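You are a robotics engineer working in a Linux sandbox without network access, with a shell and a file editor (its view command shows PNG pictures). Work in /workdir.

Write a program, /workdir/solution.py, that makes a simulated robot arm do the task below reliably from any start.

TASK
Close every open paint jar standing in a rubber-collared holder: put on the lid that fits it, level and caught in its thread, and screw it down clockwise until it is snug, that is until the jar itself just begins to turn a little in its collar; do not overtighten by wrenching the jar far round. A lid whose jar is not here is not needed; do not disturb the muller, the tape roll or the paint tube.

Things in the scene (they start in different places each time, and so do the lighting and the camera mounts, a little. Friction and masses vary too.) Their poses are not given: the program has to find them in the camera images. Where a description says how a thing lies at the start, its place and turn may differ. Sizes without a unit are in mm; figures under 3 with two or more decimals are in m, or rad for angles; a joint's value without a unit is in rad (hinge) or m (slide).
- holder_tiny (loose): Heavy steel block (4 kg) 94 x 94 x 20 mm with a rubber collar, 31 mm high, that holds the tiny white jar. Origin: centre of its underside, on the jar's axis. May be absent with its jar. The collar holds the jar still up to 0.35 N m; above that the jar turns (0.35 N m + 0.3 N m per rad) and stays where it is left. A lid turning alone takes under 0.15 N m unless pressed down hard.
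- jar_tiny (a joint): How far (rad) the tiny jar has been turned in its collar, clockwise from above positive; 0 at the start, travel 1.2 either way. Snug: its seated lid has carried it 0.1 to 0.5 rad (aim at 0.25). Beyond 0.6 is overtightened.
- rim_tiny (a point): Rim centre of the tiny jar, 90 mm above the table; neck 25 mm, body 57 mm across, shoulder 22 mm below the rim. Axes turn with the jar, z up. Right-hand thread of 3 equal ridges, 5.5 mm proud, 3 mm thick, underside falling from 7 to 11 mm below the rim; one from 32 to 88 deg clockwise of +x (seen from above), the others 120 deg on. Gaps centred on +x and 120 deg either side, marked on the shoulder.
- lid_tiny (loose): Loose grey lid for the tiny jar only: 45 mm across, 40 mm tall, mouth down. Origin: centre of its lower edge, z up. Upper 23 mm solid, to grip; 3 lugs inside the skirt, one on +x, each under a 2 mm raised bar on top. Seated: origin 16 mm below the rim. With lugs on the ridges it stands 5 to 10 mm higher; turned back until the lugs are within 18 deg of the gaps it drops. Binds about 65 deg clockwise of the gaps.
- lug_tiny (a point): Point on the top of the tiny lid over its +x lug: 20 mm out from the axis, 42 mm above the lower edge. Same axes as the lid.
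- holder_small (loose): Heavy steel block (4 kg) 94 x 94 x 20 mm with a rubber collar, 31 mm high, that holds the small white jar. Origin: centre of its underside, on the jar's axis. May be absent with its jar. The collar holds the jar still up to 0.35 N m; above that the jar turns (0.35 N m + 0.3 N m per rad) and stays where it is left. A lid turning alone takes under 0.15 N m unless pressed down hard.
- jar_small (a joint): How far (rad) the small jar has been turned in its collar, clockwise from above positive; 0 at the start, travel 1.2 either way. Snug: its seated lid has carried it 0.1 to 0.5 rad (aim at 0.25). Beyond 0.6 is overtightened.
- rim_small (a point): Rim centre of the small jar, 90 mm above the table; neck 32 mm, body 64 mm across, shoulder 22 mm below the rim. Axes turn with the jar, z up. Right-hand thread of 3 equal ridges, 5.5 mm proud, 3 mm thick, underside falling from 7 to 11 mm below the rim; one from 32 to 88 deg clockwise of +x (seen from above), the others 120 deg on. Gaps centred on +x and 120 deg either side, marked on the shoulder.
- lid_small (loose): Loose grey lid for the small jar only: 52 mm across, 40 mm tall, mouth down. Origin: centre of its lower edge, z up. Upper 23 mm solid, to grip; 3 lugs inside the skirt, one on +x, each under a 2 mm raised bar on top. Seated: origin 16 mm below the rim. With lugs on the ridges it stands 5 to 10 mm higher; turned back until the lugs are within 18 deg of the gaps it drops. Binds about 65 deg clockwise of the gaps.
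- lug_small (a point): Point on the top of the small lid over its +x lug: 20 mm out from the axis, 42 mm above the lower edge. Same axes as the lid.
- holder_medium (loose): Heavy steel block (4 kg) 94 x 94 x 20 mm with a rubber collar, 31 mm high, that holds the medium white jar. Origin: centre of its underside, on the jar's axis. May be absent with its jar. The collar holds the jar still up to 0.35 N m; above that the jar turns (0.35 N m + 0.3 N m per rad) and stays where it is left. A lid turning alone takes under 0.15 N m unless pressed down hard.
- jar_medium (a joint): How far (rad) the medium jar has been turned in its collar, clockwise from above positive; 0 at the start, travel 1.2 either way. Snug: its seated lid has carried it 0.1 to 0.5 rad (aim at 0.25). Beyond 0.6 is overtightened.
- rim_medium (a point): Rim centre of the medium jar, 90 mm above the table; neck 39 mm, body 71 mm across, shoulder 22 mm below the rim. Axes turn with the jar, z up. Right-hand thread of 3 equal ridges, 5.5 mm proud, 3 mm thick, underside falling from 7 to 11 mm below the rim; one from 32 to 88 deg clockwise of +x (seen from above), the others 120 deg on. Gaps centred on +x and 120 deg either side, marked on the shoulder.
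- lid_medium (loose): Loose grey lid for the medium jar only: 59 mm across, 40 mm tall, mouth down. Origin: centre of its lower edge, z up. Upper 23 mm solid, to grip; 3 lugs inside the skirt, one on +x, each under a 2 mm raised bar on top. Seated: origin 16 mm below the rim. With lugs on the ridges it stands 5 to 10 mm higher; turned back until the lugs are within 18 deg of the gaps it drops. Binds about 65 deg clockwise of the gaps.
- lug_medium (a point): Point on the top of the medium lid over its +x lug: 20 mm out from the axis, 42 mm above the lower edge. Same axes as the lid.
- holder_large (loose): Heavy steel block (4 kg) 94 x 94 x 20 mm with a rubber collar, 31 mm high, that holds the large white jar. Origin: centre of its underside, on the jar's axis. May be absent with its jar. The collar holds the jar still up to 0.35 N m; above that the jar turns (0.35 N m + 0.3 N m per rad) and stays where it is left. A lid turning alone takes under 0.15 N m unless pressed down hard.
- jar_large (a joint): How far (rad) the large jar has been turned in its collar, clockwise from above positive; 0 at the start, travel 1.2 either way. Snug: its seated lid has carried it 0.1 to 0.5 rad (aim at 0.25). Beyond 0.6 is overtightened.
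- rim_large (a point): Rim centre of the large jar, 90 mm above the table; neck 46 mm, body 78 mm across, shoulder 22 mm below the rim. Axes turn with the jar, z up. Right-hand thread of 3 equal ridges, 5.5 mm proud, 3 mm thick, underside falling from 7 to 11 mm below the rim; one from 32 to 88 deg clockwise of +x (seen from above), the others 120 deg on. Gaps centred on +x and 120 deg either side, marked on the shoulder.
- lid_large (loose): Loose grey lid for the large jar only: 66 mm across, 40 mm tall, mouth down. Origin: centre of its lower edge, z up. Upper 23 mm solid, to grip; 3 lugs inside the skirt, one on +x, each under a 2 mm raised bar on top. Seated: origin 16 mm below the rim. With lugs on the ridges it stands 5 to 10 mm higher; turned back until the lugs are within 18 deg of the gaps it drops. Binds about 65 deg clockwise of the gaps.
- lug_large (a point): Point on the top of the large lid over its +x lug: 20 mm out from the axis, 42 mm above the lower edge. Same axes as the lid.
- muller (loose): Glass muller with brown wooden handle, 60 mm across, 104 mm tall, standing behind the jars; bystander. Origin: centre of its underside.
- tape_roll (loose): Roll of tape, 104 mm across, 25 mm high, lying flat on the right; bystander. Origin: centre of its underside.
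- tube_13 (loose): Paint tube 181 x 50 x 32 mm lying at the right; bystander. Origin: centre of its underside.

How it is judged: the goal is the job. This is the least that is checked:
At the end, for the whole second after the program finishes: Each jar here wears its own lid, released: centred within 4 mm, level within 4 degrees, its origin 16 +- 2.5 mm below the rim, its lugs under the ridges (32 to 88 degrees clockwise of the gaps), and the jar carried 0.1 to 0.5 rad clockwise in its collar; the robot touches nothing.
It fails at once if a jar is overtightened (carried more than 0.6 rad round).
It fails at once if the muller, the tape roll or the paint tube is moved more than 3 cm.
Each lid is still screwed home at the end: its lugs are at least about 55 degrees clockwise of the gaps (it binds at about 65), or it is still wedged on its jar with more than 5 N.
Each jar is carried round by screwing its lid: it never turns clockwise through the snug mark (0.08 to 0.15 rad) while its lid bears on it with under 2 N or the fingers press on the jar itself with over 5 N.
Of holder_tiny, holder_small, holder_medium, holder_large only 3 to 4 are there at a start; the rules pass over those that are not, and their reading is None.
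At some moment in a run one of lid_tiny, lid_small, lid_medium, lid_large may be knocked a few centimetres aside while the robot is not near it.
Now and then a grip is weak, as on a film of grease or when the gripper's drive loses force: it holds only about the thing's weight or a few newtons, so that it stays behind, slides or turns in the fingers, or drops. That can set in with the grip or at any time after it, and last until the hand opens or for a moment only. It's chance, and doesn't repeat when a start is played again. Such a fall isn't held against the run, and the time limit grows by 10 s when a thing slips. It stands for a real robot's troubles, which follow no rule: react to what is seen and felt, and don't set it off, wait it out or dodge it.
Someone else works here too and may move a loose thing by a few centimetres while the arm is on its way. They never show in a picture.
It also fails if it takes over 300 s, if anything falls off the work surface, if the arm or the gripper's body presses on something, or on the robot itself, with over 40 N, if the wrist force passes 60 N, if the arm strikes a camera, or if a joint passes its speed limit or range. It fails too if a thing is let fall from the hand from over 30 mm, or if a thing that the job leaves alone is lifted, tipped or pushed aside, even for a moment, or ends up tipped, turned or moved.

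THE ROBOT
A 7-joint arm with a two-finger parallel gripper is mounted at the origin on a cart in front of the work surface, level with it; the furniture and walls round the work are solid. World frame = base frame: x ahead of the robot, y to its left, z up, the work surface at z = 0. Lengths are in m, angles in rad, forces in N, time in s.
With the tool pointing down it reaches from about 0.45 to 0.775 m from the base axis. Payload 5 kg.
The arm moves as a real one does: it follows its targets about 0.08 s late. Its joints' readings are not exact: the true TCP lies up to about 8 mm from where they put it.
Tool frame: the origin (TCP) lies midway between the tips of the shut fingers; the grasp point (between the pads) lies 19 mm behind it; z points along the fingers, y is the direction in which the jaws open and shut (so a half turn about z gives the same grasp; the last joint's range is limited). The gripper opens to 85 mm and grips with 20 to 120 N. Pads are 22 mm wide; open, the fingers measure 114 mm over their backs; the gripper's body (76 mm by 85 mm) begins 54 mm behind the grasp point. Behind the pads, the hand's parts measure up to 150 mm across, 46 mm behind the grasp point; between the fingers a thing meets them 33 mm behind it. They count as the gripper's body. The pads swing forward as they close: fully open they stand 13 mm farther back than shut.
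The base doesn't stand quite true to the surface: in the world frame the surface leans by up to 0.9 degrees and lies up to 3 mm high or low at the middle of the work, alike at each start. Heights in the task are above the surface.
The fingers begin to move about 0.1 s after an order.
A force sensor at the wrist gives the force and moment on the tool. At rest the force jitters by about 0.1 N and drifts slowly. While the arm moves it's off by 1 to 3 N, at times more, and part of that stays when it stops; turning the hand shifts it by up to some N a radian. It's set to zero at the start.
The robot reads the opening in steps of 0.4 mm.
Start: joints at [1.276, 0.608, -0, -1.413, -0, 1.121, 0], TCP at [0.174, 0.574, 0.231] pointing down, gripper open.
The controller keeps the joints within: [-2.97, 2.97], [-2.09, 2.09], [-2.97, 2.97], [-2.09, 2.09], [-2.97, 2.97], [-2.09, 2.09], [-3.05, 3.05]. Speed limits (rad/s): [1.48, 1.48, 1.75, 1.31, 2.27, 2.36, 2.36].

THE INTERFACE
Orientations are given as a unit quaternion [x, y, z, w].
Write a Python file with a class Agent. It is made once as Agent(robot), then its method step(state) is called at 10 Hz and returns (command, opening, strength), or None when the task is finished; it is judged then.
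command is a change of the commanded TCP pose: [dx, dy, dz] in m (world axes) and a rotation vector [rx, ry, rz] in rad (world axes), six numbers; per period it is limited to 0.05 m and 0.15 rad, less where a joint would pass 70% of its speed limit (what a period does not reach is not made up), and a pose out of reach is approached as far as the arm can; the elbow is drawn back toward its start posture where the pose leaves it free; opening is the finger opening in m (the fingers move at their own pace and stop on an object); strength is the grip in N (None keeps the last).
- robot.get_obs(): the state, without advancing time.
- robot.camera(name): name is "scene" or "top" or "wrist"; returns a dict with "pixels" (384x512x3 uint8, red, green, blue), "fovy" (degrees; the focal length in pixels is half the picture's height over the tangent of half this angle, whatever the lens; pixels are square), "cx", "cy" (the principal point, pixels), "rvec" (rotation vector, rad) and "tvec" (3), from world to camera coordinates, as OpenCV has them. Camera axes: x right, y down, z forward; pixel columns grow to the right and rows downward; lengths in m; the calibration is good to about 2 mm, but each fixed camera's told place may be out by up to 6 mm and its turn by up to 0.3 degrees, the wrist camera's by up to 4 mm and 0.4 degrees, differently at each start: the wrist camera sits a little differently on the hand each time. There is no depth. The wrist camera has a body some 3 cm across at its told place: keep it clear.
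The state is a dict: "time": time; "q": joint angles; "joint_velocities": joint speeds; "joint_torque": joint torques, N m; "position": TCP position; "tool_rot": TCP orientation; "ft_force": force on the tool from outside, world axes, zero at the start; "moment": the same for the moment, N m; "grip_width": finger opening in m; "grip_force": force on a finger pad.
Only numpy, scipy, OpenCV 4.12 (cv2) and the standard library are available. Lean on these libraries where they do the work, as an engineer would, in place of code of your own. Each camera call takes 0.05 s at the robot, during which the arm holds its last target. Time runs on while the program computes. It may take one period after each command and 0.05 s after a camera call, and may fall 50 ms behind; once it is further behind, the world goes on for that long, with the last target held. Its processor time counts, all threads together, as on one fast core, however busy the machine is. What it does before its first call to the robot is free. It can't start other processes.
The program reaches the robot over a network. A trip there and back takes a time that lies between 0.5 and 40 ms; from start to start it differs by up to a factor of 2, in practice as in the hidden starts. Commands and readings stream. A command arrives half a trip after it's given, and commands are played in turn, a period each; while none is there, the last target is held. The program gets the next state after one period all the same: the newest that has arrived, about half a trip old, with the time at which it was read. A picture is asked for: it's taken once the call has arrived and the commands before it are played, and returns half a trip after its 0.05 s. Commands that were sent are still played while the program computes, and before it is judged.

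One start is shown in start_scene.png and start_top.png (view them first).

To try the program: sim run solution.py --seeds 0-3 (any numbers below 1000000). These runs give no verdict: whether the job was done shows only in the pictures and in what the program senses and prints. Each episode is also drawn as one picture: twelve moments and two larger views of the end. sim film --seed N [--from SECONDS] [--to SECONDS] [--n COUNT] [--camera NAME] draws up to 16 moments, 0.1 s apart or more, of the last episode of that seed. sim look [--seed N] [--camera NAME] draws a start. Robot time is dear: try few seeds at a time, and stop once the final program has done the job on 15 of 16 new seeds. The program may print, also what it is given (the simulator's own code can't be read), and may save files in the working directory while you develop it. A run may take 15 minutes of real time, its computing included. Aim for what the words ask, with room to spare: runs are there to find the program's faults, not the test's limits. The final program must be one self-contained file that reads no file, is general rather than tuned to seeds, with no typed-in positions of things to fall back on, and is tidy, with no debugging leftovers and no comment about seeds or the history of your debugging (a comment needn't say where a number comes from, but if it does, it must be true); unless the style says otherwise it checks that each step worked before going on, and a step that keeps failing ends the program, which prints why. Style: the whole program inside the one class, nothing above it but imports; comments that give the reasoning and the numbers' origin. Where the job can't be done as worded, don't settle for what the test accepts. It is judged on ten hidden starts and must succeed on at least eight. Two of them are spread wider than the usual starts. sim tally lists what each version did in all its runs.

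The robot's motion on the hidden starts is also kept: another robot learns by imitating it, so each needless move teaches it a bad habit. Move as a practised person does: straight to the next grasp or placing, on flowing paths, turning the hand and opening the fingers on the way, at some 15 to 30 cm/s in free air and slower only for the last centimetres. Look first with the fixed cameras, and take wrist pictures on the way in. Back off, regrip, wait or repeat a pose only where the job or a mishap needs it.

View /workdir/start_scene.png

View /workdir/start_top.png

```bash
cd /workdir; ls -la; sim --help; nproc; python3 -c "import numpy,scipy,cv2;print(numpy.__version__,scipy.__version__,cv2.__version__)"; python3 -c "import matplotlib"
```

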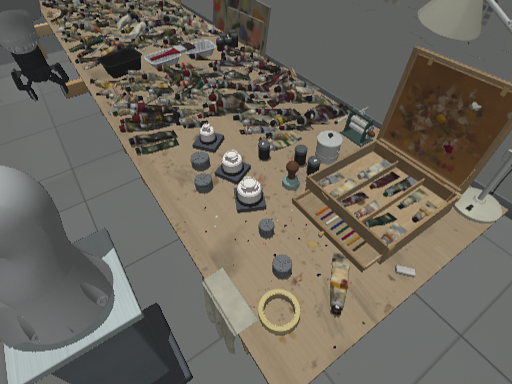

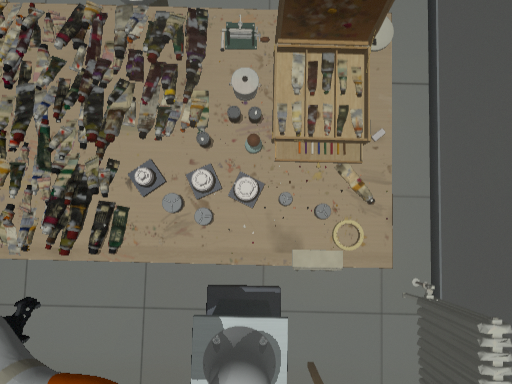

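```text
total 580
drwxr-xr-x  3 agent agent   4096 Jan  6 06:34 .
drwxr-xr-x 23 root  root    4096 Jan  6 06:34 ..
drwxr-xr-x  2 agent agent   4096 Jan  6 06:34 pics
-rw-r--r--  1 agent agent 297395 Jan  1  1970 start_scene.png
-rw-r--r--  1 agent agent 281461 Jan  1  1970 start_top.png
usage: sim [-h] {run,look,film,tally} ...

positional arguments:
  {run,look,film,tally}

options:
  -h, --help            show this help message and exit
4
2.3.5 1.16.1 4.12.0
Traceback (most recent call last):
  File "<string>", line 1, in <module>
    import matplotlib
ModuleNotFoundError: No module named 'matplotlib'
```

```bash
cd /workdir; for c in run look film tally; do sim $c --help; done; ls pics; sim tally
```

```bash
cd /workdir; python3 -c "
import cv2
a=cv2.imread('start_top.png');print(a.shape)
cv2.imwrite('/tmp/a.png',cv2.resize(a[110:270,110:390],None,fx=5,fy=5,interpolation=cv2.INTER_CUBIC))
a=cv2.imread('start_scene.png')
cv2.imwrite('/tmp/b.png',cv2.resize(a[110:300,160:360],None,fx=5,fy=5,interpolation=cv2.INTER_CUBIC))"
```

View /tmp/a.png

View /tmp/b.png

```text
usage: sim run [-h] [--seeds SEEDS] [--film] program

positional arguments:
  program

options:
  -h, --help     show this help message and exit
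  --seeds SEEDS
  --film
usage: sim look [-h] [--seed SEED] [--camera CAMERA]

options:
  -h, --help       show this help message and exit
  --seed SEED
  --camera CAMERA
usage: sim film [-h] [--seed SEED] [--from START] [--to STOP] [--n N]
                [--camera CAMERA]

options:
  -h, --help       show this help message and exit
  --seed SEED
  --from START
  --to STOP
  --n N
  --camera CAMERA
usage: sim tally [-h] [program]

positional arguments:
  program

options:
  -h, --help  show this help message and exit
no runs yet
```

```text
(384, 512, 3)
```

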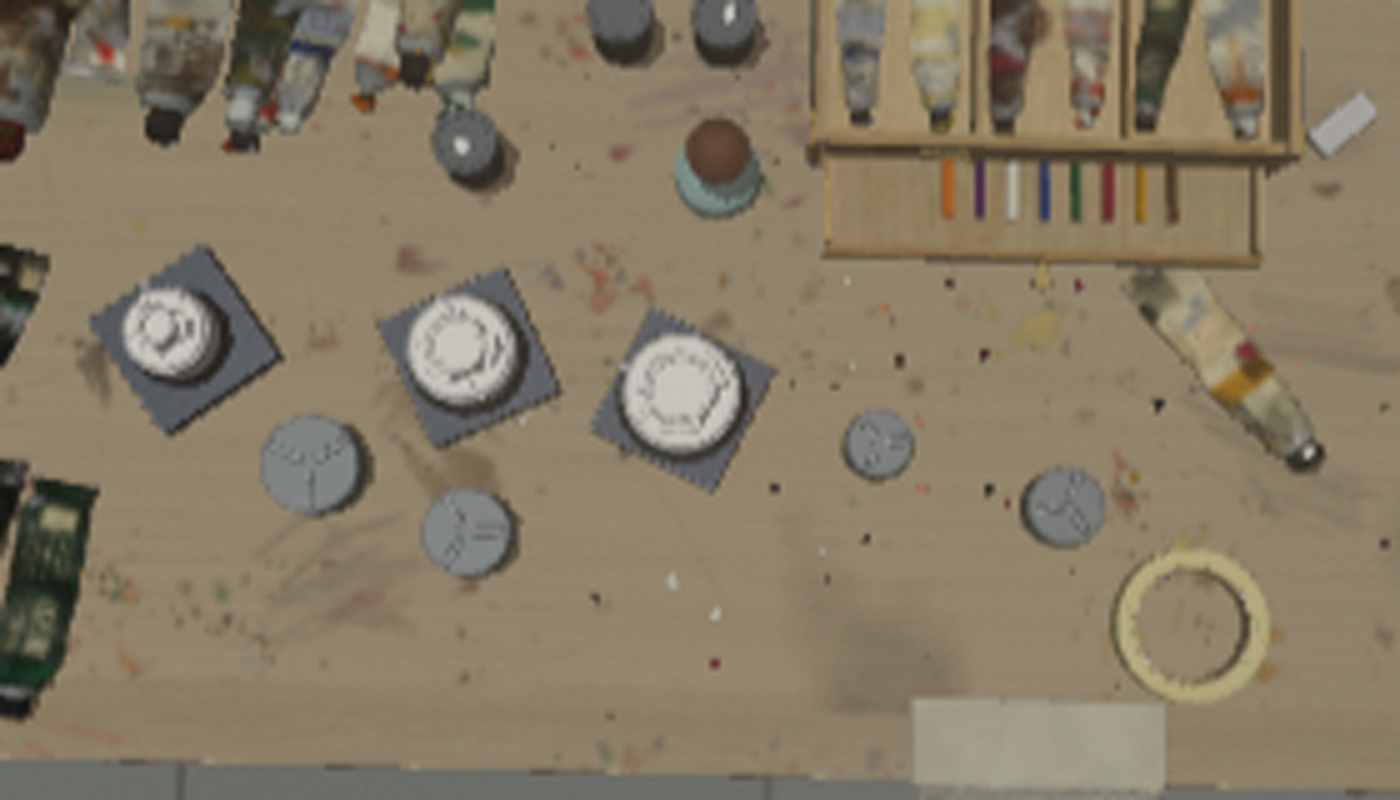

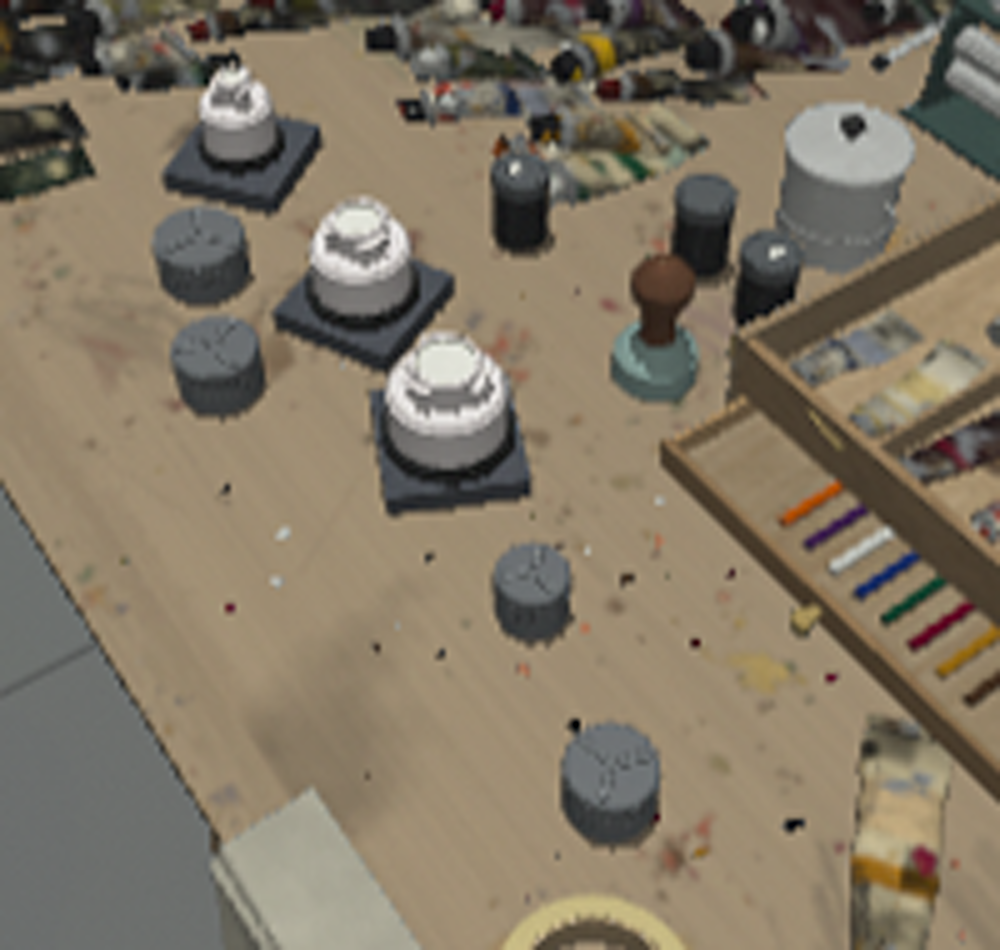

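```bash
cd /workdir; time sim look --seed 1 --camera top; sim look --seed 1 --camera wrist; for s in 2 3 4 5 6 7 8 9 10 11 12; do sim look --seed $s --camera top; done; ls pics
```

```text
picture: /workdir/pics/look_1.png
picture: /workdir/pics/look_2.png
picture: /workdir/pics/look_3.png
picture: /workdir/pics/look_4.png
picture: /workdir/pics/look_5.png
picture: /workdir/pics/look_6.png
picture: /workdir/pics/look_7.png
picture: /workdir/pics/look_8.png
picture: /workdir/pics/look_9.png
picture: /workdir/pics/look_10.png
picture: /workdir/pics/look_11.png
picture: /workdir/pics/look_12.png
picture: /workdir/pics/look_13.png
look_1.png
look_10.png
look_11.png
look_12.png
look_13.png
look_2.png
look_3.png
look_4.png
look_5.png
look_6.png
look_7.png
look_8.png
look_9.png

real	0m19.592s
user	0m0.018s
sys	0m0.017s
```

```bash
cd /workdir; python3 -c "
import cv2,numpy as np
ims=[cv2.imread(f'pics/look_{i}.png') for i in [1]+list(range(3,14))]
print(ims[0].shape)
s=ims[0].shape[1]/512
ims=[cv2.resize(a[int(100*s):int(280*s),int(90*s):int(400*s)],(620,360)) for a in ims]
cv2.imwrite('/tmp/a.png',np.vstack([np.hstack(ims[i*3:i*3+3]) for i in range(4)]))"
```

View /tmp/a.png

View /workdir/pics/look_2.png

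```text
(384, 512, 3)
```

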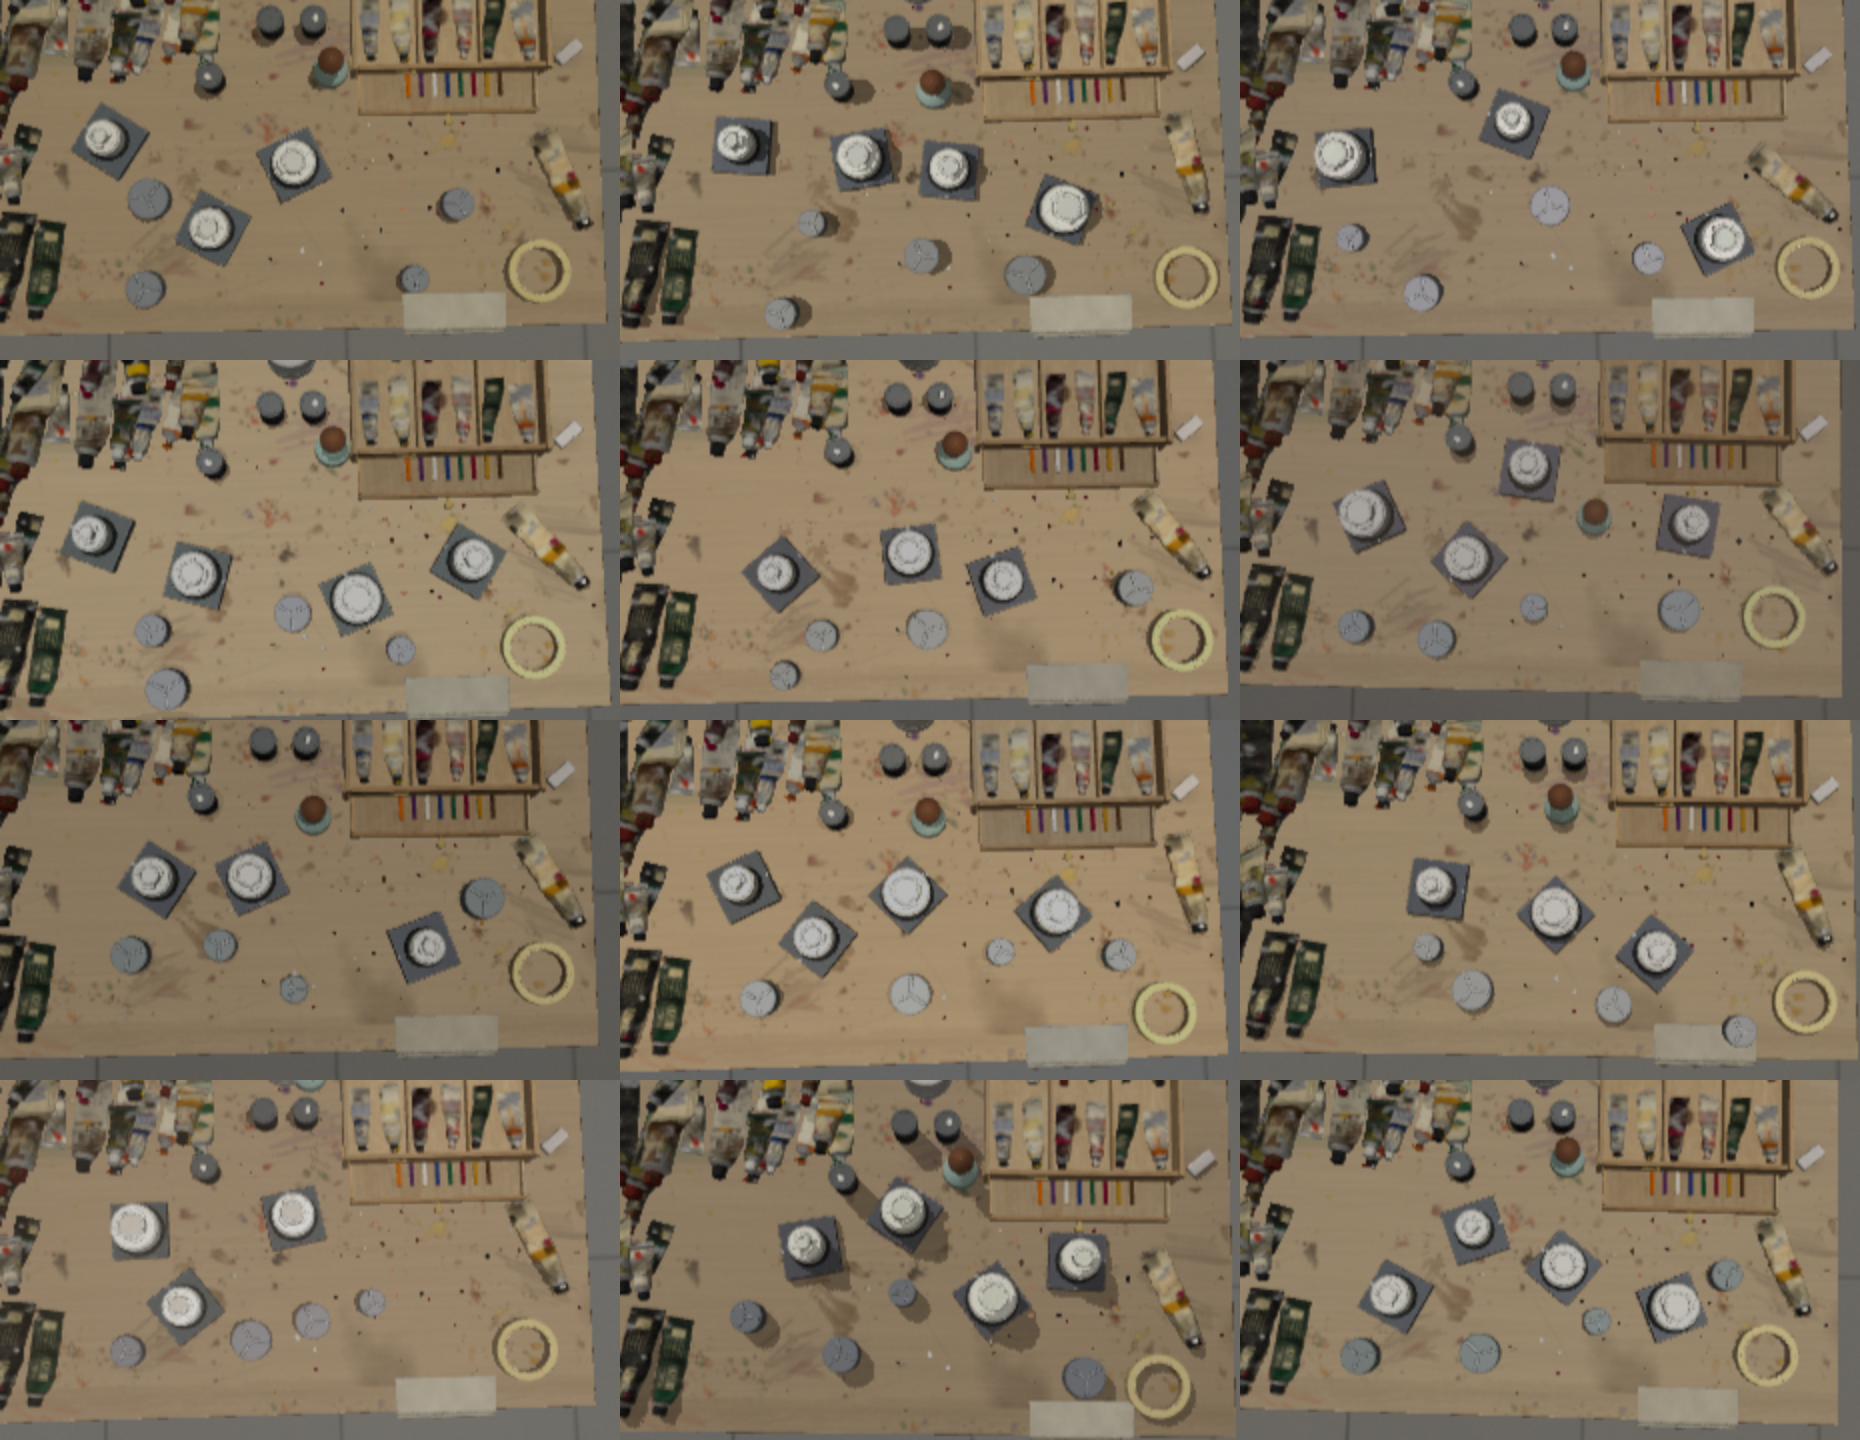

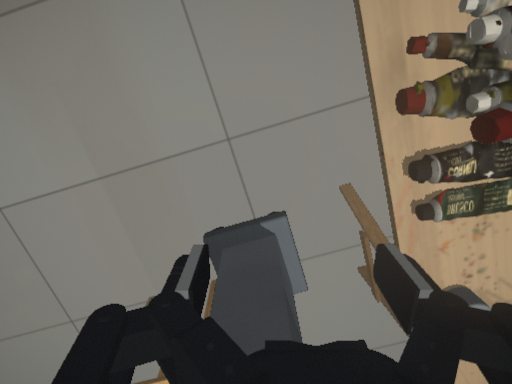

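```bash
cd /workdir; mkdir -p dev; cat > dev/probe1.py <<'E'
import numpy as np, pickle, cv2
from scipy.spatial.transform import Rotation as R
class Agent:
    def __init__(s, robot):
        s.r=robot; s.log=[]; s.pics=[]; s.g=None
    def snap(s,n):
        c=s.r.camera(n); s.pics.append((n,c,s.r.get_obs()))
    def go(s,p,yaw,op=0.085,n=None):
        Rt=R.from_euler('z',yaw)*R.from_euler('x',np.pi)
        d=np.array(p)-s.p; w=(Rt*s.R.inv()).as_rotvec()
        n=n or int(max(np.linalg.norm(d)/0.02,np.linalg.norm(w)/0.08,3))+1
        for i in range(n):
            yield (np.r_[d/n,w/n],op,40)
        s.p=np.array(p); s.R=Rt
        for i in range(4): yield (np.zeros(6),op,40)
    def run(s):
        st=s.st; s.p=np.array(st['position']); s.R=R.from_quat(st['tool_rot'])
        print(st, s.R.as_matrix())
        for n in('top','scene','wrist'): s.snap(n)
        for p,y in [((0.5,0.25,0.25),np.pi),((0.55,0.15,0.2),np.pi),((0.55,0.15,0.15),np.pi),((0.55,0.0,0.15),np.pi),((0.48,0.0,0.15),np.pi),((0.48,0.0,0.15),np.pi+.8),((0.48,0.0,0.15),np.pi-.8)]:
            yield from s.go(p,y); s.snap('wrist'); print(s.st)
        for o in (0.066,0.045,0):
            for k in range(3): yield from s.go(s.p,np.pi-.8,o)
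            s.snap('wrist')
        s.snap('top'); s.snap('scene')
        pickle.dump((s.log,s.pics),open('/workdir/dev/p1.pkl','wb'))
    def step(s,st):
        s.st=st; s.log.append(st)
        if s.g is None: s.g=s.run()
        return next(s.g,None)
E
time sim run dev/probe1.py --seeds 2
```

```text
seed 2: ran (20.19 s)
  peaks (forces smoothed over 0.04 s; joint_speed as a share of its limit): {'wrist_N': 3.8, 'joint_speed': 0.7}; upsets: ['lid_tiny was moved 19 mm at 4.5 s']
  printed:
    {'time': 0.0, 'q': array([ 1.27600468e+00,  6.07801755e-01,  2.64171069e-06, -1.41319900e+00,
           -2.52425820e-06,  1.12060476e+00,  7.76306868e-07]), 'joint_velocities': array([5.42554415e-04, 3.08154540e-04, 5.11190723e-04, 2.27046008e-05,
           1.55968569e-04, 5.43207787e-04, 2.30411231e-04]), 'joint_torque': array([-4.60961390e-01, -5.77572357e+01, -8.27952280e-01,  2.40000784e+01,
           -6.81865491e-01, -1.64997957e-02, -8.17105227e-04]), 'position': array([0.17431957, 0.57410486, 0.2313204 ]), 'tool_rot': array([ 8.03286408e-01,  5.95592937e-01, -4.94068676e-06,  4.13889494e-06]), 'ft_force': array([0., 0., 0.]), 'moment': array([ 0.00082311,  0.00429422, -0.0023388 ]), 'grip_force': 0.0, 'grip_width': 0.085344} [[ 2.90538106e-01  9.56863422e-01 -3.00737985e-06]
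     [ 9.56863422e-01 -2.90538106e-01 -1.25347124e-05]
     [-1.28677662e-05  7.64159826e-07 -1.00000000e+00]]
    {'time': 3.025, 'q': array([ 0.35568167,  0.50403134,  0.15124852, -1.53513557, -0.08138388,
            1.10858073, -2.61685534]), 'joint_velocities': array([ 0.03882188, -0.00308201, -0.05463921, -0.00018376,  0.02922375,
           -0.00151517, -0.02203247]), 'joint_torque': array([ 1.79793988e-01, -5.20133596e+01,  1.43365422e+00,  2.38420894e+01,
           -6.47467558e-01, -3.22441356e-02,  2.64966010e-03]), 'position': array([0.50001088, 0.24999872, 0.25000079]), 'tool_rot': array([1.27471385e-05, 1.00000000e+00, 4.69390934e-06, 3.38114312e-06]), 'ft_force': array([-0.65872942,  1.27726395, -0.22778025]), 'moment': array([-0.0061431 , -0.01703808,  0.00643824]), 'grip_force': 0.0, 'grip_width': 0.084963}
    {'time': 4.2083, 'q': array([ 0.20892091,  0.58265169,  0.08177514, -1.54687035, -0.05295839,
            1.01424986, -2.83633764]), 'joint_velocities': array([ 0.00948338, -0.00044201, -0.01290978, -0.00080284,  0.00852988,
           -0.00119385, -0.00704813]), 'joint_torque': array([ 2.80511849e-01, -5.50723175e+01,  7.21254605e-01,  2.26678166e+01,
           -6.10961843e-01, -2.62425913e-02,  4.37188319e-03]), 'position': array([0.55000288, 0.14999891, 0.19999558]), 'tool_rot': array([ 5.08191448e-06,  1.00000000e+00, -1.42492639e-06, -6.27511999e-06]), 'ft_force': array([-0.64430295,  1.34079498,  0.14473718]), 'moment': array([-0.00189997, -0.01562204,  0.00768703]), 'grip_force': 0.0, 'grip_width': 0.084963}
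    {'time': 5.0917, 'q': array([ 0.21869276,  0.65040833,  0.06781702, -1.58092058, -0.0519066 ,
            0.91204701, -2.83709994]), 'joint_velocities': array([ 7.43802965e-03, -5.78769927e-05, -1.09781539e-02,  8.15523973e-04,
            8.68273840e-03, -2.26179567e-04, -5.67379270e-03]), 'joint_torque': array([ 2.98763187e-01, -5.69079309e+01,  5.61226976e-01,  2.11527787e+01,
           -5.61977439e-01, -2.60652915e-02,  4.13812312e-03]), 'position': array([0.54999885, 0.15000295, 0.1499931 ]), 'tool_rot': array([ 3.04395845e-06,  1.00000000e+00, -3.96987892e-07, -1.13703594e-05]), 'ft_force': array([-0.59999834,  1.31327669,  0.13198748]), 'moment': array([-0.0113155 , -0.01371812,  0.01874513]), 'grip_force': 0.0, 'grip_width': 0.084963}
    {'time': 6.375, 'q': array([-0.13576405,  0.61941487,  0.18772394, -1.64796927, -0.14018083,
            0.88740643, -3.03500437]), 'joint_velocities': array([ 1.09625594e-03,  1.57251780e-04, -6.42093965e-04,  8.00708219e-05,
            5.60149595e-04,  1.32699347e-03,  6.86064009e-04]), 'joint_torque': array([ 3.91835720e-01, -5.46967931e+01,  2.46628966e+00,  2.05624192e+01,
           -5.65150348e-01, -8.81730194e-03,  6.57384720e-04]), 'position': array([ 5.49999579e-01, -1.45306794e-05,  1.49997686e-01]), 'tool_rot': array([ 1.70317722e-05,  1.00000000e+00, -5.46370589e-08, -6.28314574e-06]), 'ft_force': array([-0.54509204,  1.31069092,  0.03014109]), 'moment': array([-0.01188347, -0.01185413,  0.01688433]), 'grip_force': 0.0, 'grip_width': 0.084963}
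    {'time': 7.25, 'q': array([-0.15637447,  0.49345543,  0.19664873, -1.8667783 , -0.13017935,
            0.79368337, -3.0327278 ]), 'joint_velocities': array([ 3.84702084e-04, -8.96292252e-05,  5.48774291e-04,  9.55792910e-05,
           -7.80120583e-05, -4.35307382e-04,  5.52111142e-04]), 'joint_torque': array([ 3.80291886e-01, -4.65935776e+01,  2.06526423e+00,  1.89705137e+01,
           -5.12682917e-01, -1.88031959e-02,  1.02478036e-02]), 'position': array([4.80002313e-01, 3.07673536e-07, 1.50004579e-01]), 'tool_rot': array([ 1.67167605e-06,  1.00000000e+00, -2.51906902e-07, -6.41780349e-07]), 'ft_force': array([-0.75427322,  1.22053459, -0.08763787]), 'moment': array([-0.00603955, -0.02040005,  0.002006  ]), 'grip_force': 0.0, 'grip_width': 0.084963}
    {'time': 8.725, 'q': array([-0.89577026,  1.05244685,  1.38237684, -1.86705112, -1.10377457,
            1.27064082, -3.043444  ]), 'joint_velocities': array([ 2.09405041e-04, -9.94907890e-04, -3.40475985e-04,  7.47877621e-04,
           -2.59129067e-04,  8.54545259e-05,  4.85875000e-04]), 'joint_torque': array([ 5.96914152e-01, -4.84997702e+01,  2.17402330e+01,  1.15321427e+01,
           -6.72763141e-01,  1.02232868e-02, -1.29825185e+01]), 'position': array([0.47844273, 0.00110816, 0.14859114]), 'tool_rot': array([-3.66026699e-01,  9.30599641e-01,  4.44730125e-04, -2.92677040e-03]), 'ft_force': array([-1.14739557,  1.05222439, -0.06714374]), 'moment': array([-0.00668428, -0.03081391,  0.00609896]), 'grip_force': 0.0, 'grip_width': 0.084963}
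    {'time': 11.2083, 'q': array([-0.50946041,  0.57609536,  0.65573603, -1.87114515, -0.45052854,
            0.84827386, -1.92536423]), 'joint_velocities': array([ 0.10310613, -0.04381252, -0.14160459,  0.00019808,  0.11001444,
           -0.03249179, -0.08783707]), 'joint_torque': array([ -3.35289046, -43.69178396,  10.58165575,  18.1703478 ,
            -1.70632198,   0.07771384,   0.2483734 ]), 'position': array([0.47843325, 0.00111639, 0.14859799]), 'tool_rot': array([ 0.40906686,  0.91249964,  0.00238489, -0.00174168]), 'ft_force': array([0.10897981, 0.64297254, 0.11309449]), 'moment': array([-0.00657628, -0.010582  ,  0.00138132]), 'grip_force': 0.0, 'grip_width': 0.084963}
seed 2 drawn, picture: /workdir/pics/film_1_2.png
1 run

real	0m46.929s
user	0m0.026s
sys	0m0.013s
```

```bash
cd /workdir; cat > dev/v1.py <<'E'
import pickle,numpy as np,cv2
from scipy.spatial.transform import Rotation as R
np.set_printoptions(precision=4,suppress=True)
log,pics=pickle.load(open('dev/p1.pkl','rb'))
for n,c,st in pics:
    Rc=R.from_rotvec(np.ravel(c['rvec'])).as_matrix(); C=-Rc.T@np.ravel(c['tvec'])
    print(n,list(c.keys()),c['fovy'],c['cx'],c['cy'],C,st['time'],st['grip_width'])
    if n=='wrist':
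        Rt=R.from_quat(st['tool_rot']).as_matrix()
        print(Rt.T@(C-st['position']),(Rt.T@Rc.T).ravel())
ims=[c['pixels'][...,::-1] for n,c,st in pics if n=='wrist'][1:]
ims+= [pics[-2][1]['pixels'][...,::-1],pics[-1][1]['pixels'][...,::-1]]
cv2.imwrite('/tmp/a.png',np.vstack([np.hstack(ims[i*3:i*3+3]) for i in range(4)]))
E
python3 dev/v1.py
```

View /tmp/a.png

```text
top ['pixels', 'fovy', 'cx', 'cy', 'rvec', 'tvec'] 49.64941802147421 254.46304060961654 194.18242771195835 [ 0.4708 -0.0323  1.4186] 0.0667 0.085344
scene ['pixels', 'fovy', 'cx', 'cy', 'rvec', 'tvec'] 63.11509110451636 252.60050942948712 182.12639384101527 [ 0.2128 -0.5979  0.7839] 0.1417 0.085344
wrist ['pixels', 'fovy', 'cx', 'cy', 'rvec', 'tvec'] 67.1359999829344 257.72841813004874 183.066231153534 [0.1808 0.659  0.3739] 0.225 0.085344
[ 0.0831 -0.0185 -0.1426] [ 0.0018 -0.9459 -0.3245  1.      0.0018  0.0004  0.0002 -0.3245  0.9459]
wrist ['pixels', 'fovy', 'cx', 'cy', 'rvec', 'tvec'] 67.1359999829344 257.72841813004874 183.066231153534 [0.4169 0.2315 0.3926] 3.1083 0.084963
[ 0.0831 -0.0185 -0.1426] [ 0.0018 -0.9459 -0.3245  1.      0.0018  0.0004  0.0002 -0.3245  0.9459]
wrist ['pixels', 'fovy', 'cx', 'cy', 'rvec', 'tvec'] 67.1359999829344 257.72841813004874 183.066231153534 [0.4669 0.1315 0.3426] 4.2917 0.084963
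[ 0.0831 -0.0185 -0.1426] [ 0.0018 -0.9459 -0.3245  1.      0.0018  0.0004  0.0002 -0.3245  0.9459]
wrist ['pixels', 'fovy', 'cx', 'cy', 'rvec', 'tvec'] 67.1359999829344 257.72841813004874 183.066231153534 [0.4669 0.1315 0.2926] 5.175 0.084963
[ 0.0831 -0.0185 -0.1426] [ 0.0018 -0.9459 -0.3245  1.      0.0018  0.0004  0.0002 -0.3245  0.9459]
wrist ['pixels', 'fovy', 'cx', 'cy', 'rvec', 'tvec'] 67.1359999829344 257.72841813004874 183.066231153534 [ 0.4669 -0.0185  0.2926] 6.45 0.084963
[ 0.0831 -0.0185 -0.1426] [ 0.0018 -0.9459 -0.3245  1.      0.0018  0.0004  0.0002 -0.3245  0.9459]
wrist ['pixels', 'fovy', 'cx', 'cy', 'rvec', 'tvec'] 67.1359999829344 257.72841813004874 183.066231153534 [ 0.3969 -0.0185  0.2926] 7.325 0.084963
[ 0.0831 -0.0185 -0.1426] [ 0.0018 -0.9459 -0.3245  1.      0.0018  0.0004  0.0002 -0.3245  0.9459]
wrist ['pixels', 'fovy', 'cx', 'cy', 'rvec', 'tvec'] 67.1359999829344 257.72841813004874 183.066231153534 [ 0.431  -0.0688  0.2916] 8.8083 0.084963
[ 0.0831 -0.0185 -0.1426] [ 0.0018 -0.9459 -0.3245  1.      0.0018  0.0004  0.0002 -0.3245  0.9459]
wrist ['pixels', 'fovy', 'cx', 'cy', 'rvec', 'tvec'] 67.1359999829344 257.72841813004874 183.066231153534 [0.4095 0.0501 0.2916] 11.2917 0.084963
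[ 0.0831 -0.0185 -0.1426] [ 0.0018 -0.9459 -0.3245  1.      0.0018  0.0004  0.0002 -0.3245  0.9459]
wrist ['pixels', 'fovy', 'cx', 'cy', 'rvec', 'tvec'] 67.1359999829344 257.72841813004874 183.066231153534 [0.4095 0.0501 0.2916] 13.775 0.065913
[ 0.0831 -0.0185 -0.1426] [ 0.0018 -0.9459 -0.3245  1.      0.0018  0.0004  0.0002 -0.3245  0.9459]
wrist ['pixels', 'fovy', 'cx', 'cy', 'rvec', 'tvec'] 67.1359999829344 257.72841813004874 183.066231153534 [0.4095 0.0501 0.2916] 16.25 0.044958
[ 0.0831 -0.0185 -0.1426] [ 0.0019 -0.9459 -0.3245  1.      0.0018  0.0004  0.0002 -0.3245  0.9459]
wrist ['pixels', 'fovy', 'cx', 'cy', 'rvec', 'tvec'] 67.1359999829344 257.72841813004874 183.066231153534 [0.4095 0.0501 0.2916] 18.725 0.0
[ 0.0831 -0.0185 -0.1426] [ 0.0018 -0.9459 -0.3245  1.      0.0018  0.0004  0.0002 -0.3245  0.9459]
top ['pixels', 'fovy', 'cx', 'cy', 'rvec', 'tvec'] 49.64941802147421 254.46304060961654 194.18242771195835 [ 0.4708 -0.0323  1.4186] 18.8 0.0
scene ['pixels', 'fovy', 'cx', 'cy', 'rvec', 'tvec'] 63.11509110451636 252.60050942948712 182.12639384101527 [ 0.2128 -0.5979  0.7839] 18.8833 0.0
```

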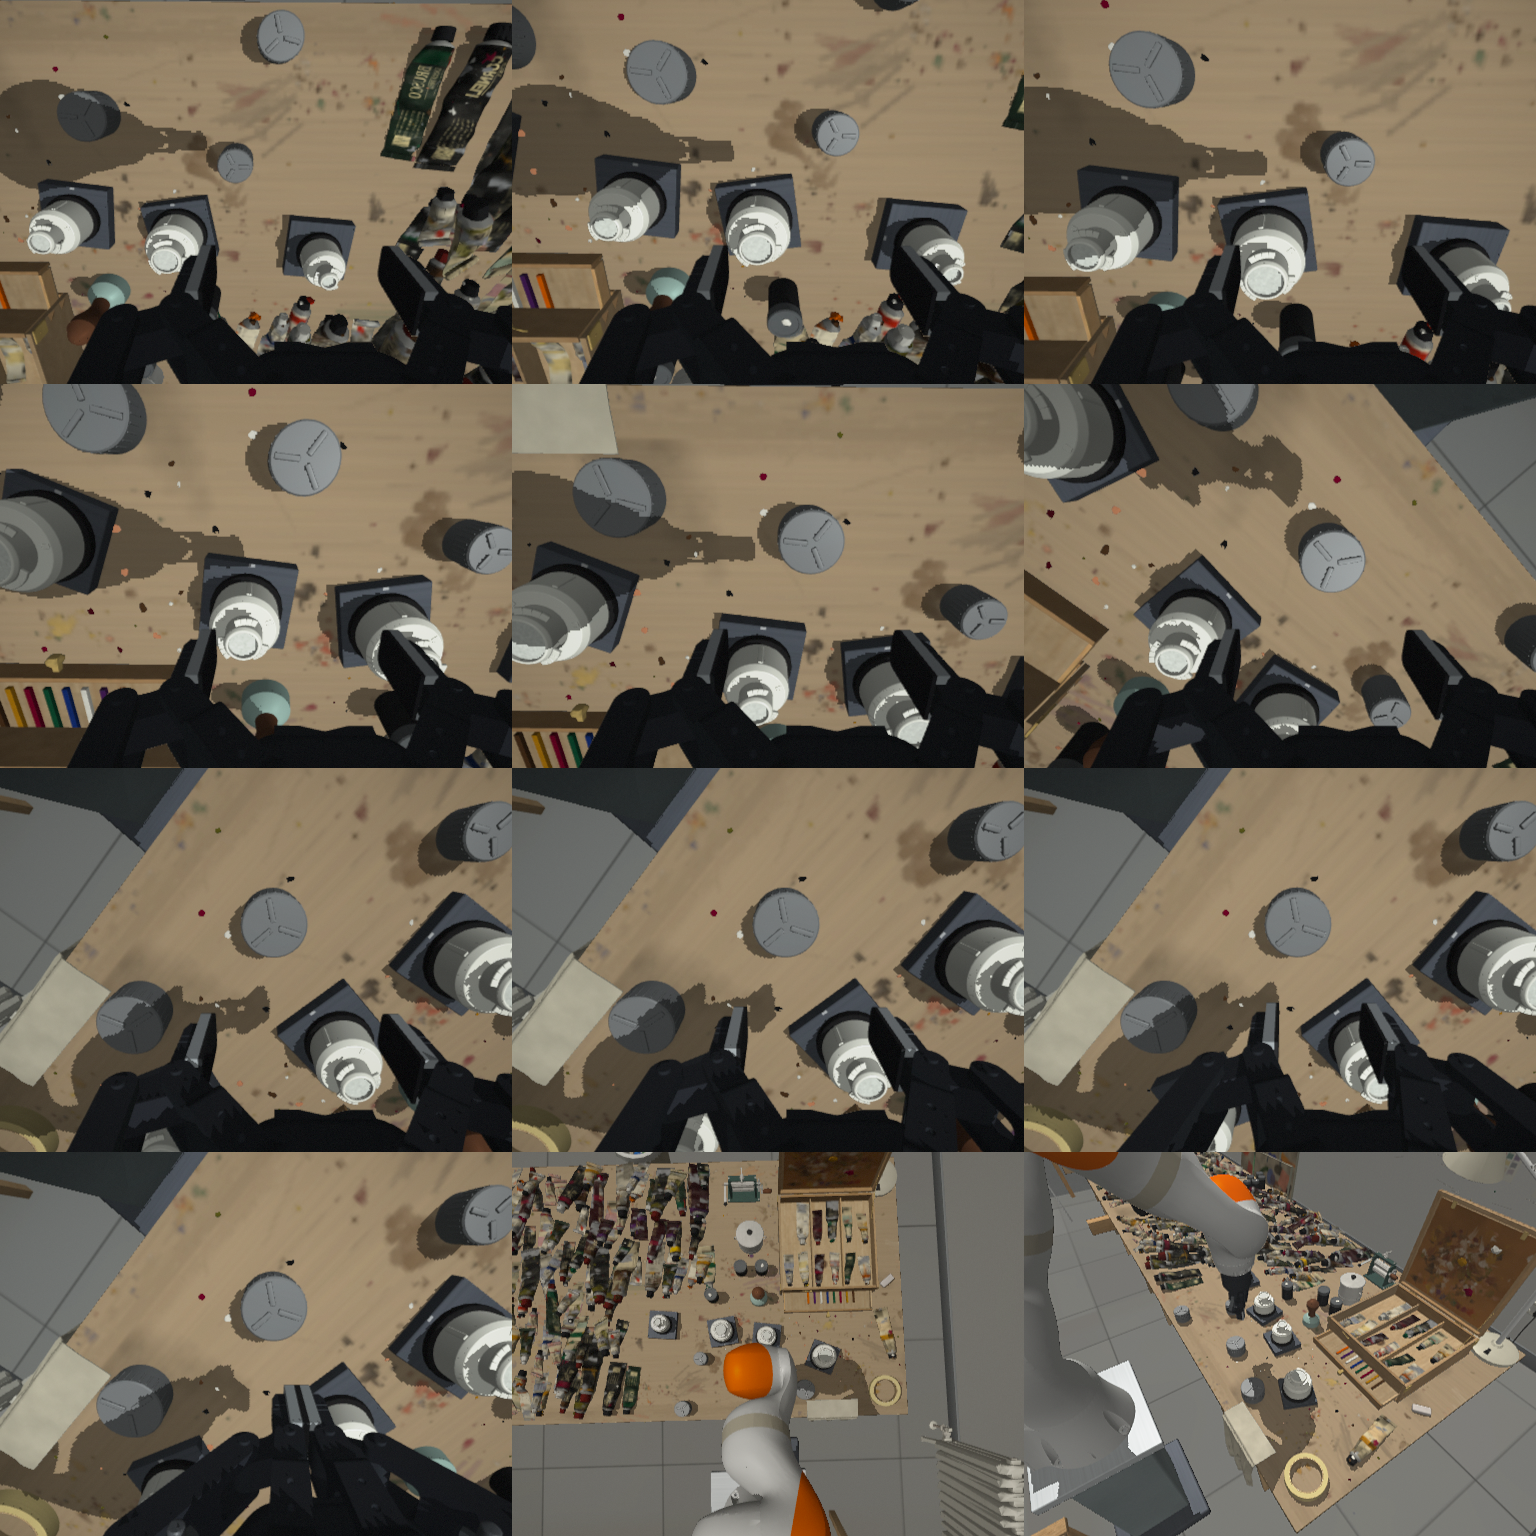

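```bash
cd /workdir; python3 -c "
import pickle,cv2,numpy as np
log,pics=pickle.load(open('dev/p1.pkl','rb'))
w=[c['pixels'][...,::-1] for n,c,st in pics if n=='wrist']
f=lambda a,x,y:cv2.resize(a[y:y+130,x:x+150],None,fx=5,fy=5,interpolation=cv2.INTER_CUBIC)
cv2.imwrite('/tmp/a.png',np.vstack([np.hstack([f(w[3],170,180),f(w[3],20,160)]),np.hstack([f(w[4],170,160),f(w[7],362,110)]),np.hstack([f(w[4],230,10),f(w[7],70,190)])]))
print(np.std([s['moment'] for s in log[-60:-10]],axis=0),np.std([s['ft_force'] for s in log[-60:-10]],axis=0))
"
```

View /tmp/a.png

```text
[0.00545771 0.00384267 0.00555634] [0.06454656 0.09895518 0.08710689]
```

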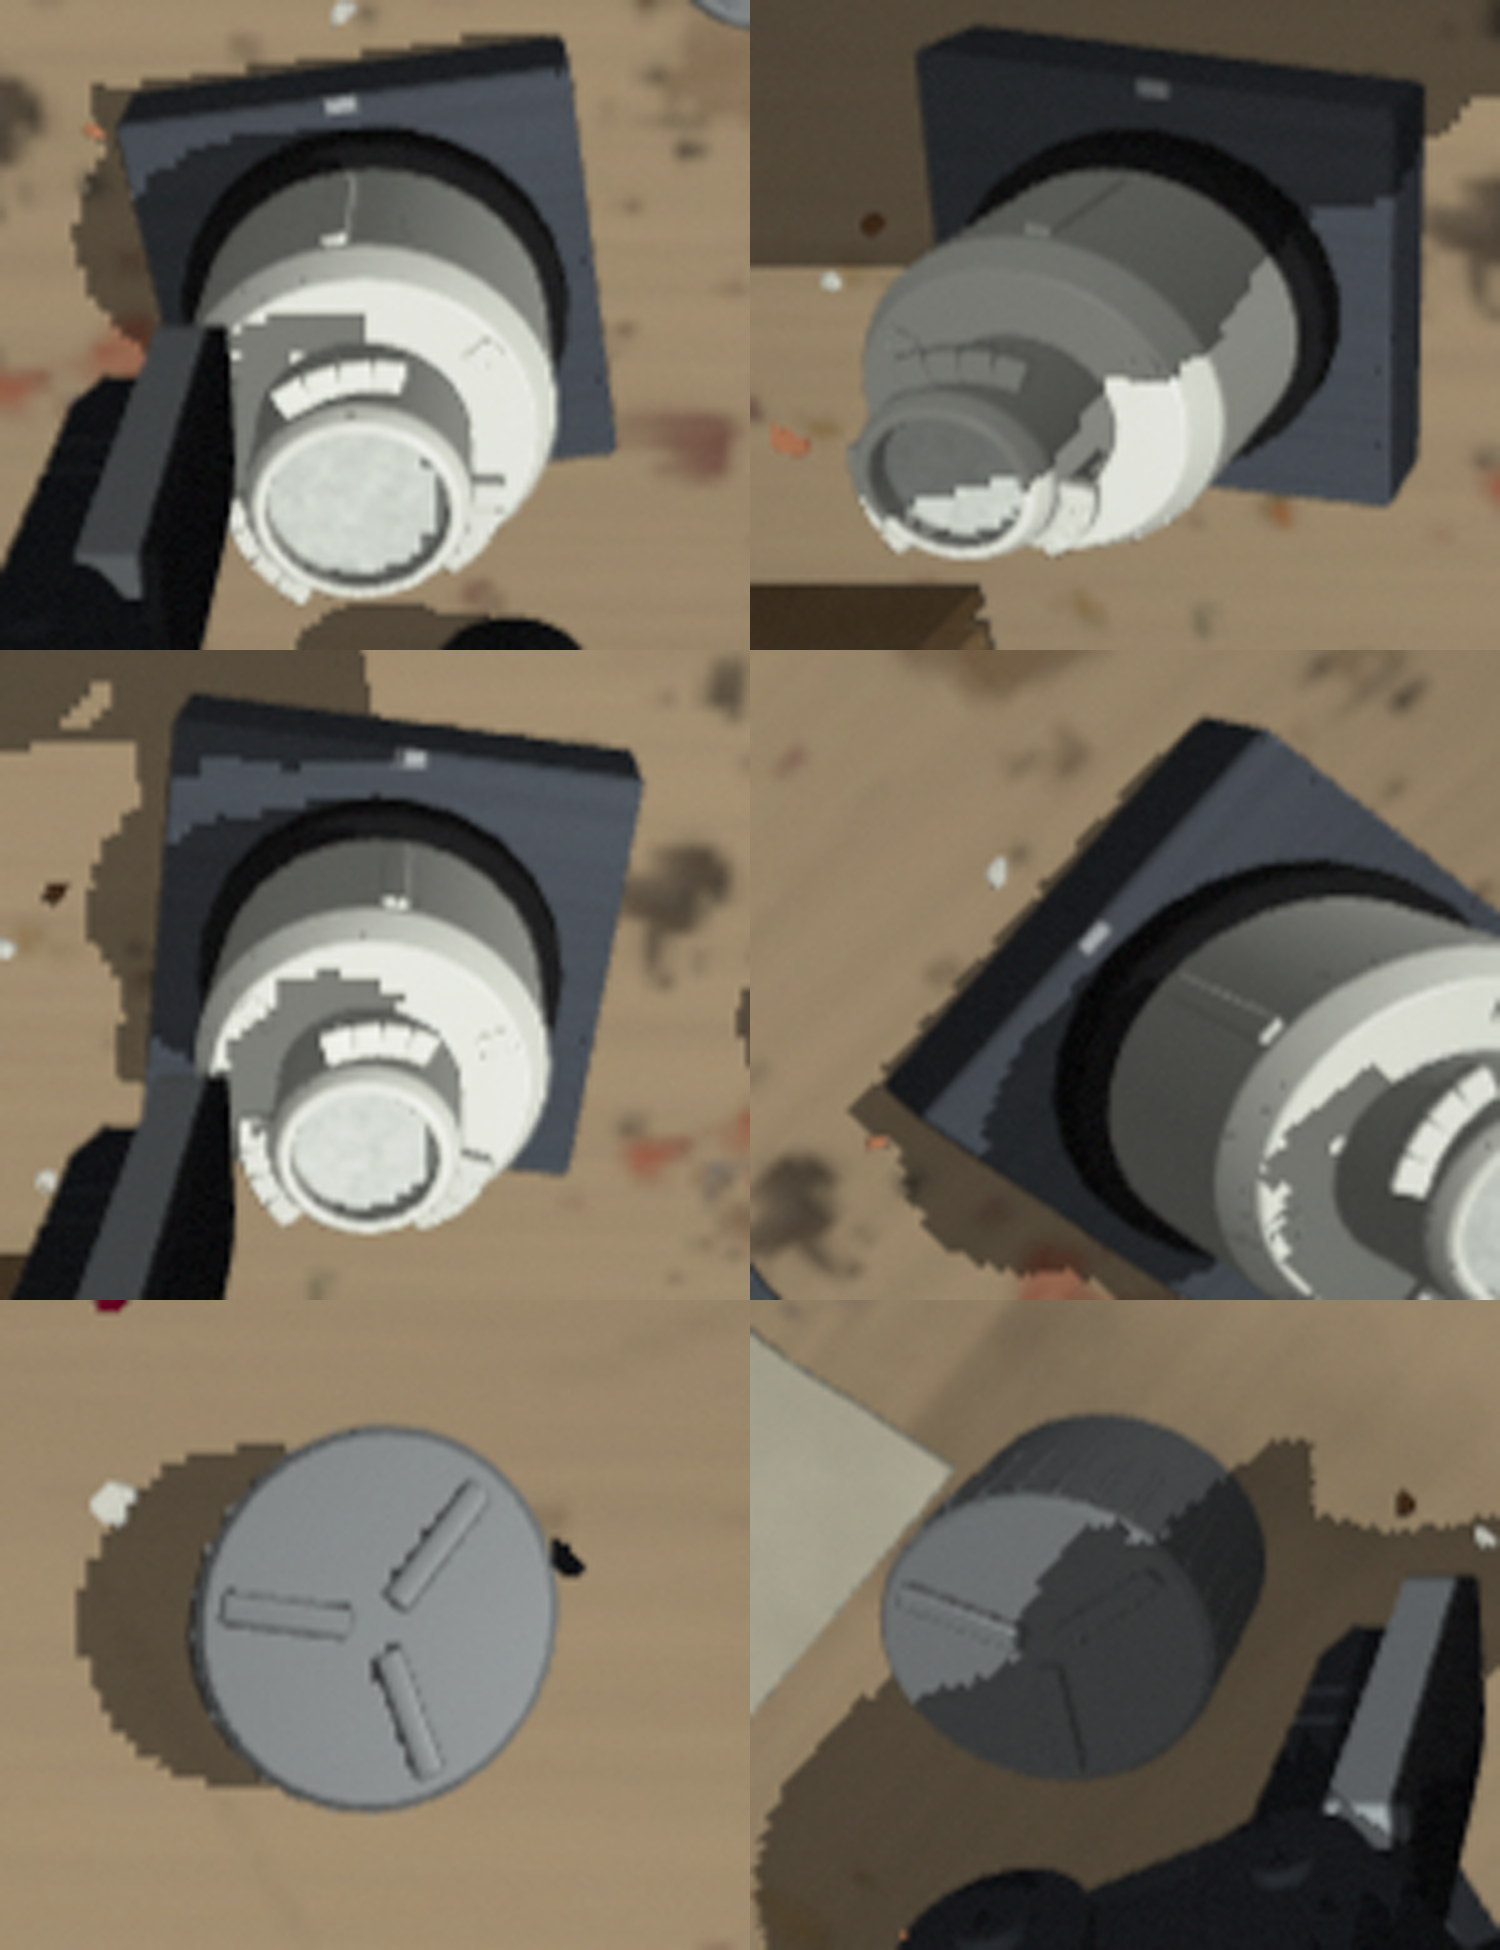

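```bash
cd /workdir; mkdir -p dev/first; cat > dev/probe2.py <<'E'
import pickle,zlib
class Agent:
    def __init__(s, robot): s.r=robot
    def step(s,st):
        p={n:s.r.camera(n) for n in('top','scene','wrist')}; p['st']=st
        k='%08x'%zlib.crc32(p['top']['rvec'].__repr__().encode()); print(k)
        pickle.dump(p,open(f'/workdir/dev/first/{k}.pkl','wb'))
E
python3 - <<'E'
s=open('dev/probe1.py').read()
a=s.index("        for p,y in"); b=s.index("        s.snap('top'); s.snap('scene')")
s=s[:a]+'''        for p,y in [((0.56,0.02,0.2),0.0),((0.57,-0.02,0.14),0.0),((0.57,-0.02,0.14),0.9),((0.57,-0.02,0.14),1.8),((0.57,-0.02,0.14),-0.9),((0.57,-0.02,0.14),-1.8),((0.47,0.02,0.09),-1.5),((0.47,0.02,0.09),0),((0.47,0.02,0.09),1.5)]:
            yield from s.go(p,y); s.snap('wrist')
        for i in range(6):
            yield (np.r_[0,0.01,0.015,0,0,-0.08],0.085,40)
            if i%2: s.snap('wrist')
'''+s[b:].replace('p1.pkl','p3.pkl')
open('dev/probe3.py','w').write(s.replace("        print(st, s.R.as_matrix())\n",""))
E
time sim run dev/probe2.py --seeds 0-19 | grep -v peaks | tr '\n' ' ' | sed 's/seed \([0-9]*\): ran/\n\1/g' | cut -c1-60 | tee dev/first/index.txt; sim run dev/probe3.py --seeds 2
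```

```text

0 (1.52 s)   printed:     7918a813 
1 (1.52 s)   printed:     ffc2f2e6 
2 (1.53 s)   printed:     3c04a909 
3 (1.5 s)   printed:     6428f0da 
4 (1.53 s)   printed:     edaaaa24 
5 (1.52 s)   printed:     c03e7f9e 
6 (1.5 s)   printed:     a388f9b9 
7 (1.52 s)   printed:     00c6555c 
8 (1.53 s)   printed:     615474cc 
9 (1.52 s)   printed:     8f23850a 
10 (1.53 s)   printed:     a541daa2 
11 (1.54 s)   printed:     4fe48886 
12 (1.51 s)   printed:     ebf9fa7a 
13 (1.53 s)   printed:     fb2fb080 
14 (1.5 s)   printed:     7f8c12bf 
15 (1.51 s)   printed:     022c7ccb 
16 (1.52 s)   printed:     9829350b 
17 (1.52 s)   printed:     03b7811d 
18 (1.52 s)   printed:     ee379e4c 
19 (1.51 s)   printed:     760b8e77 20 run 
seed 2: ran (22.04 s)
  peaks (forces smoothed over 0.04 s; joint_speed as a share of its limit): {'wrist_N': 3.9, 'joint_speed': 0.44}; upsets: ['lid_tiny was moved 19 mm at 15.8 s']
seed 2 drawn, picture: /workdir/pics/film_22_2.png
1 run

real	0m46.516s
user	0m0.039s
sys	0m0.028s
```

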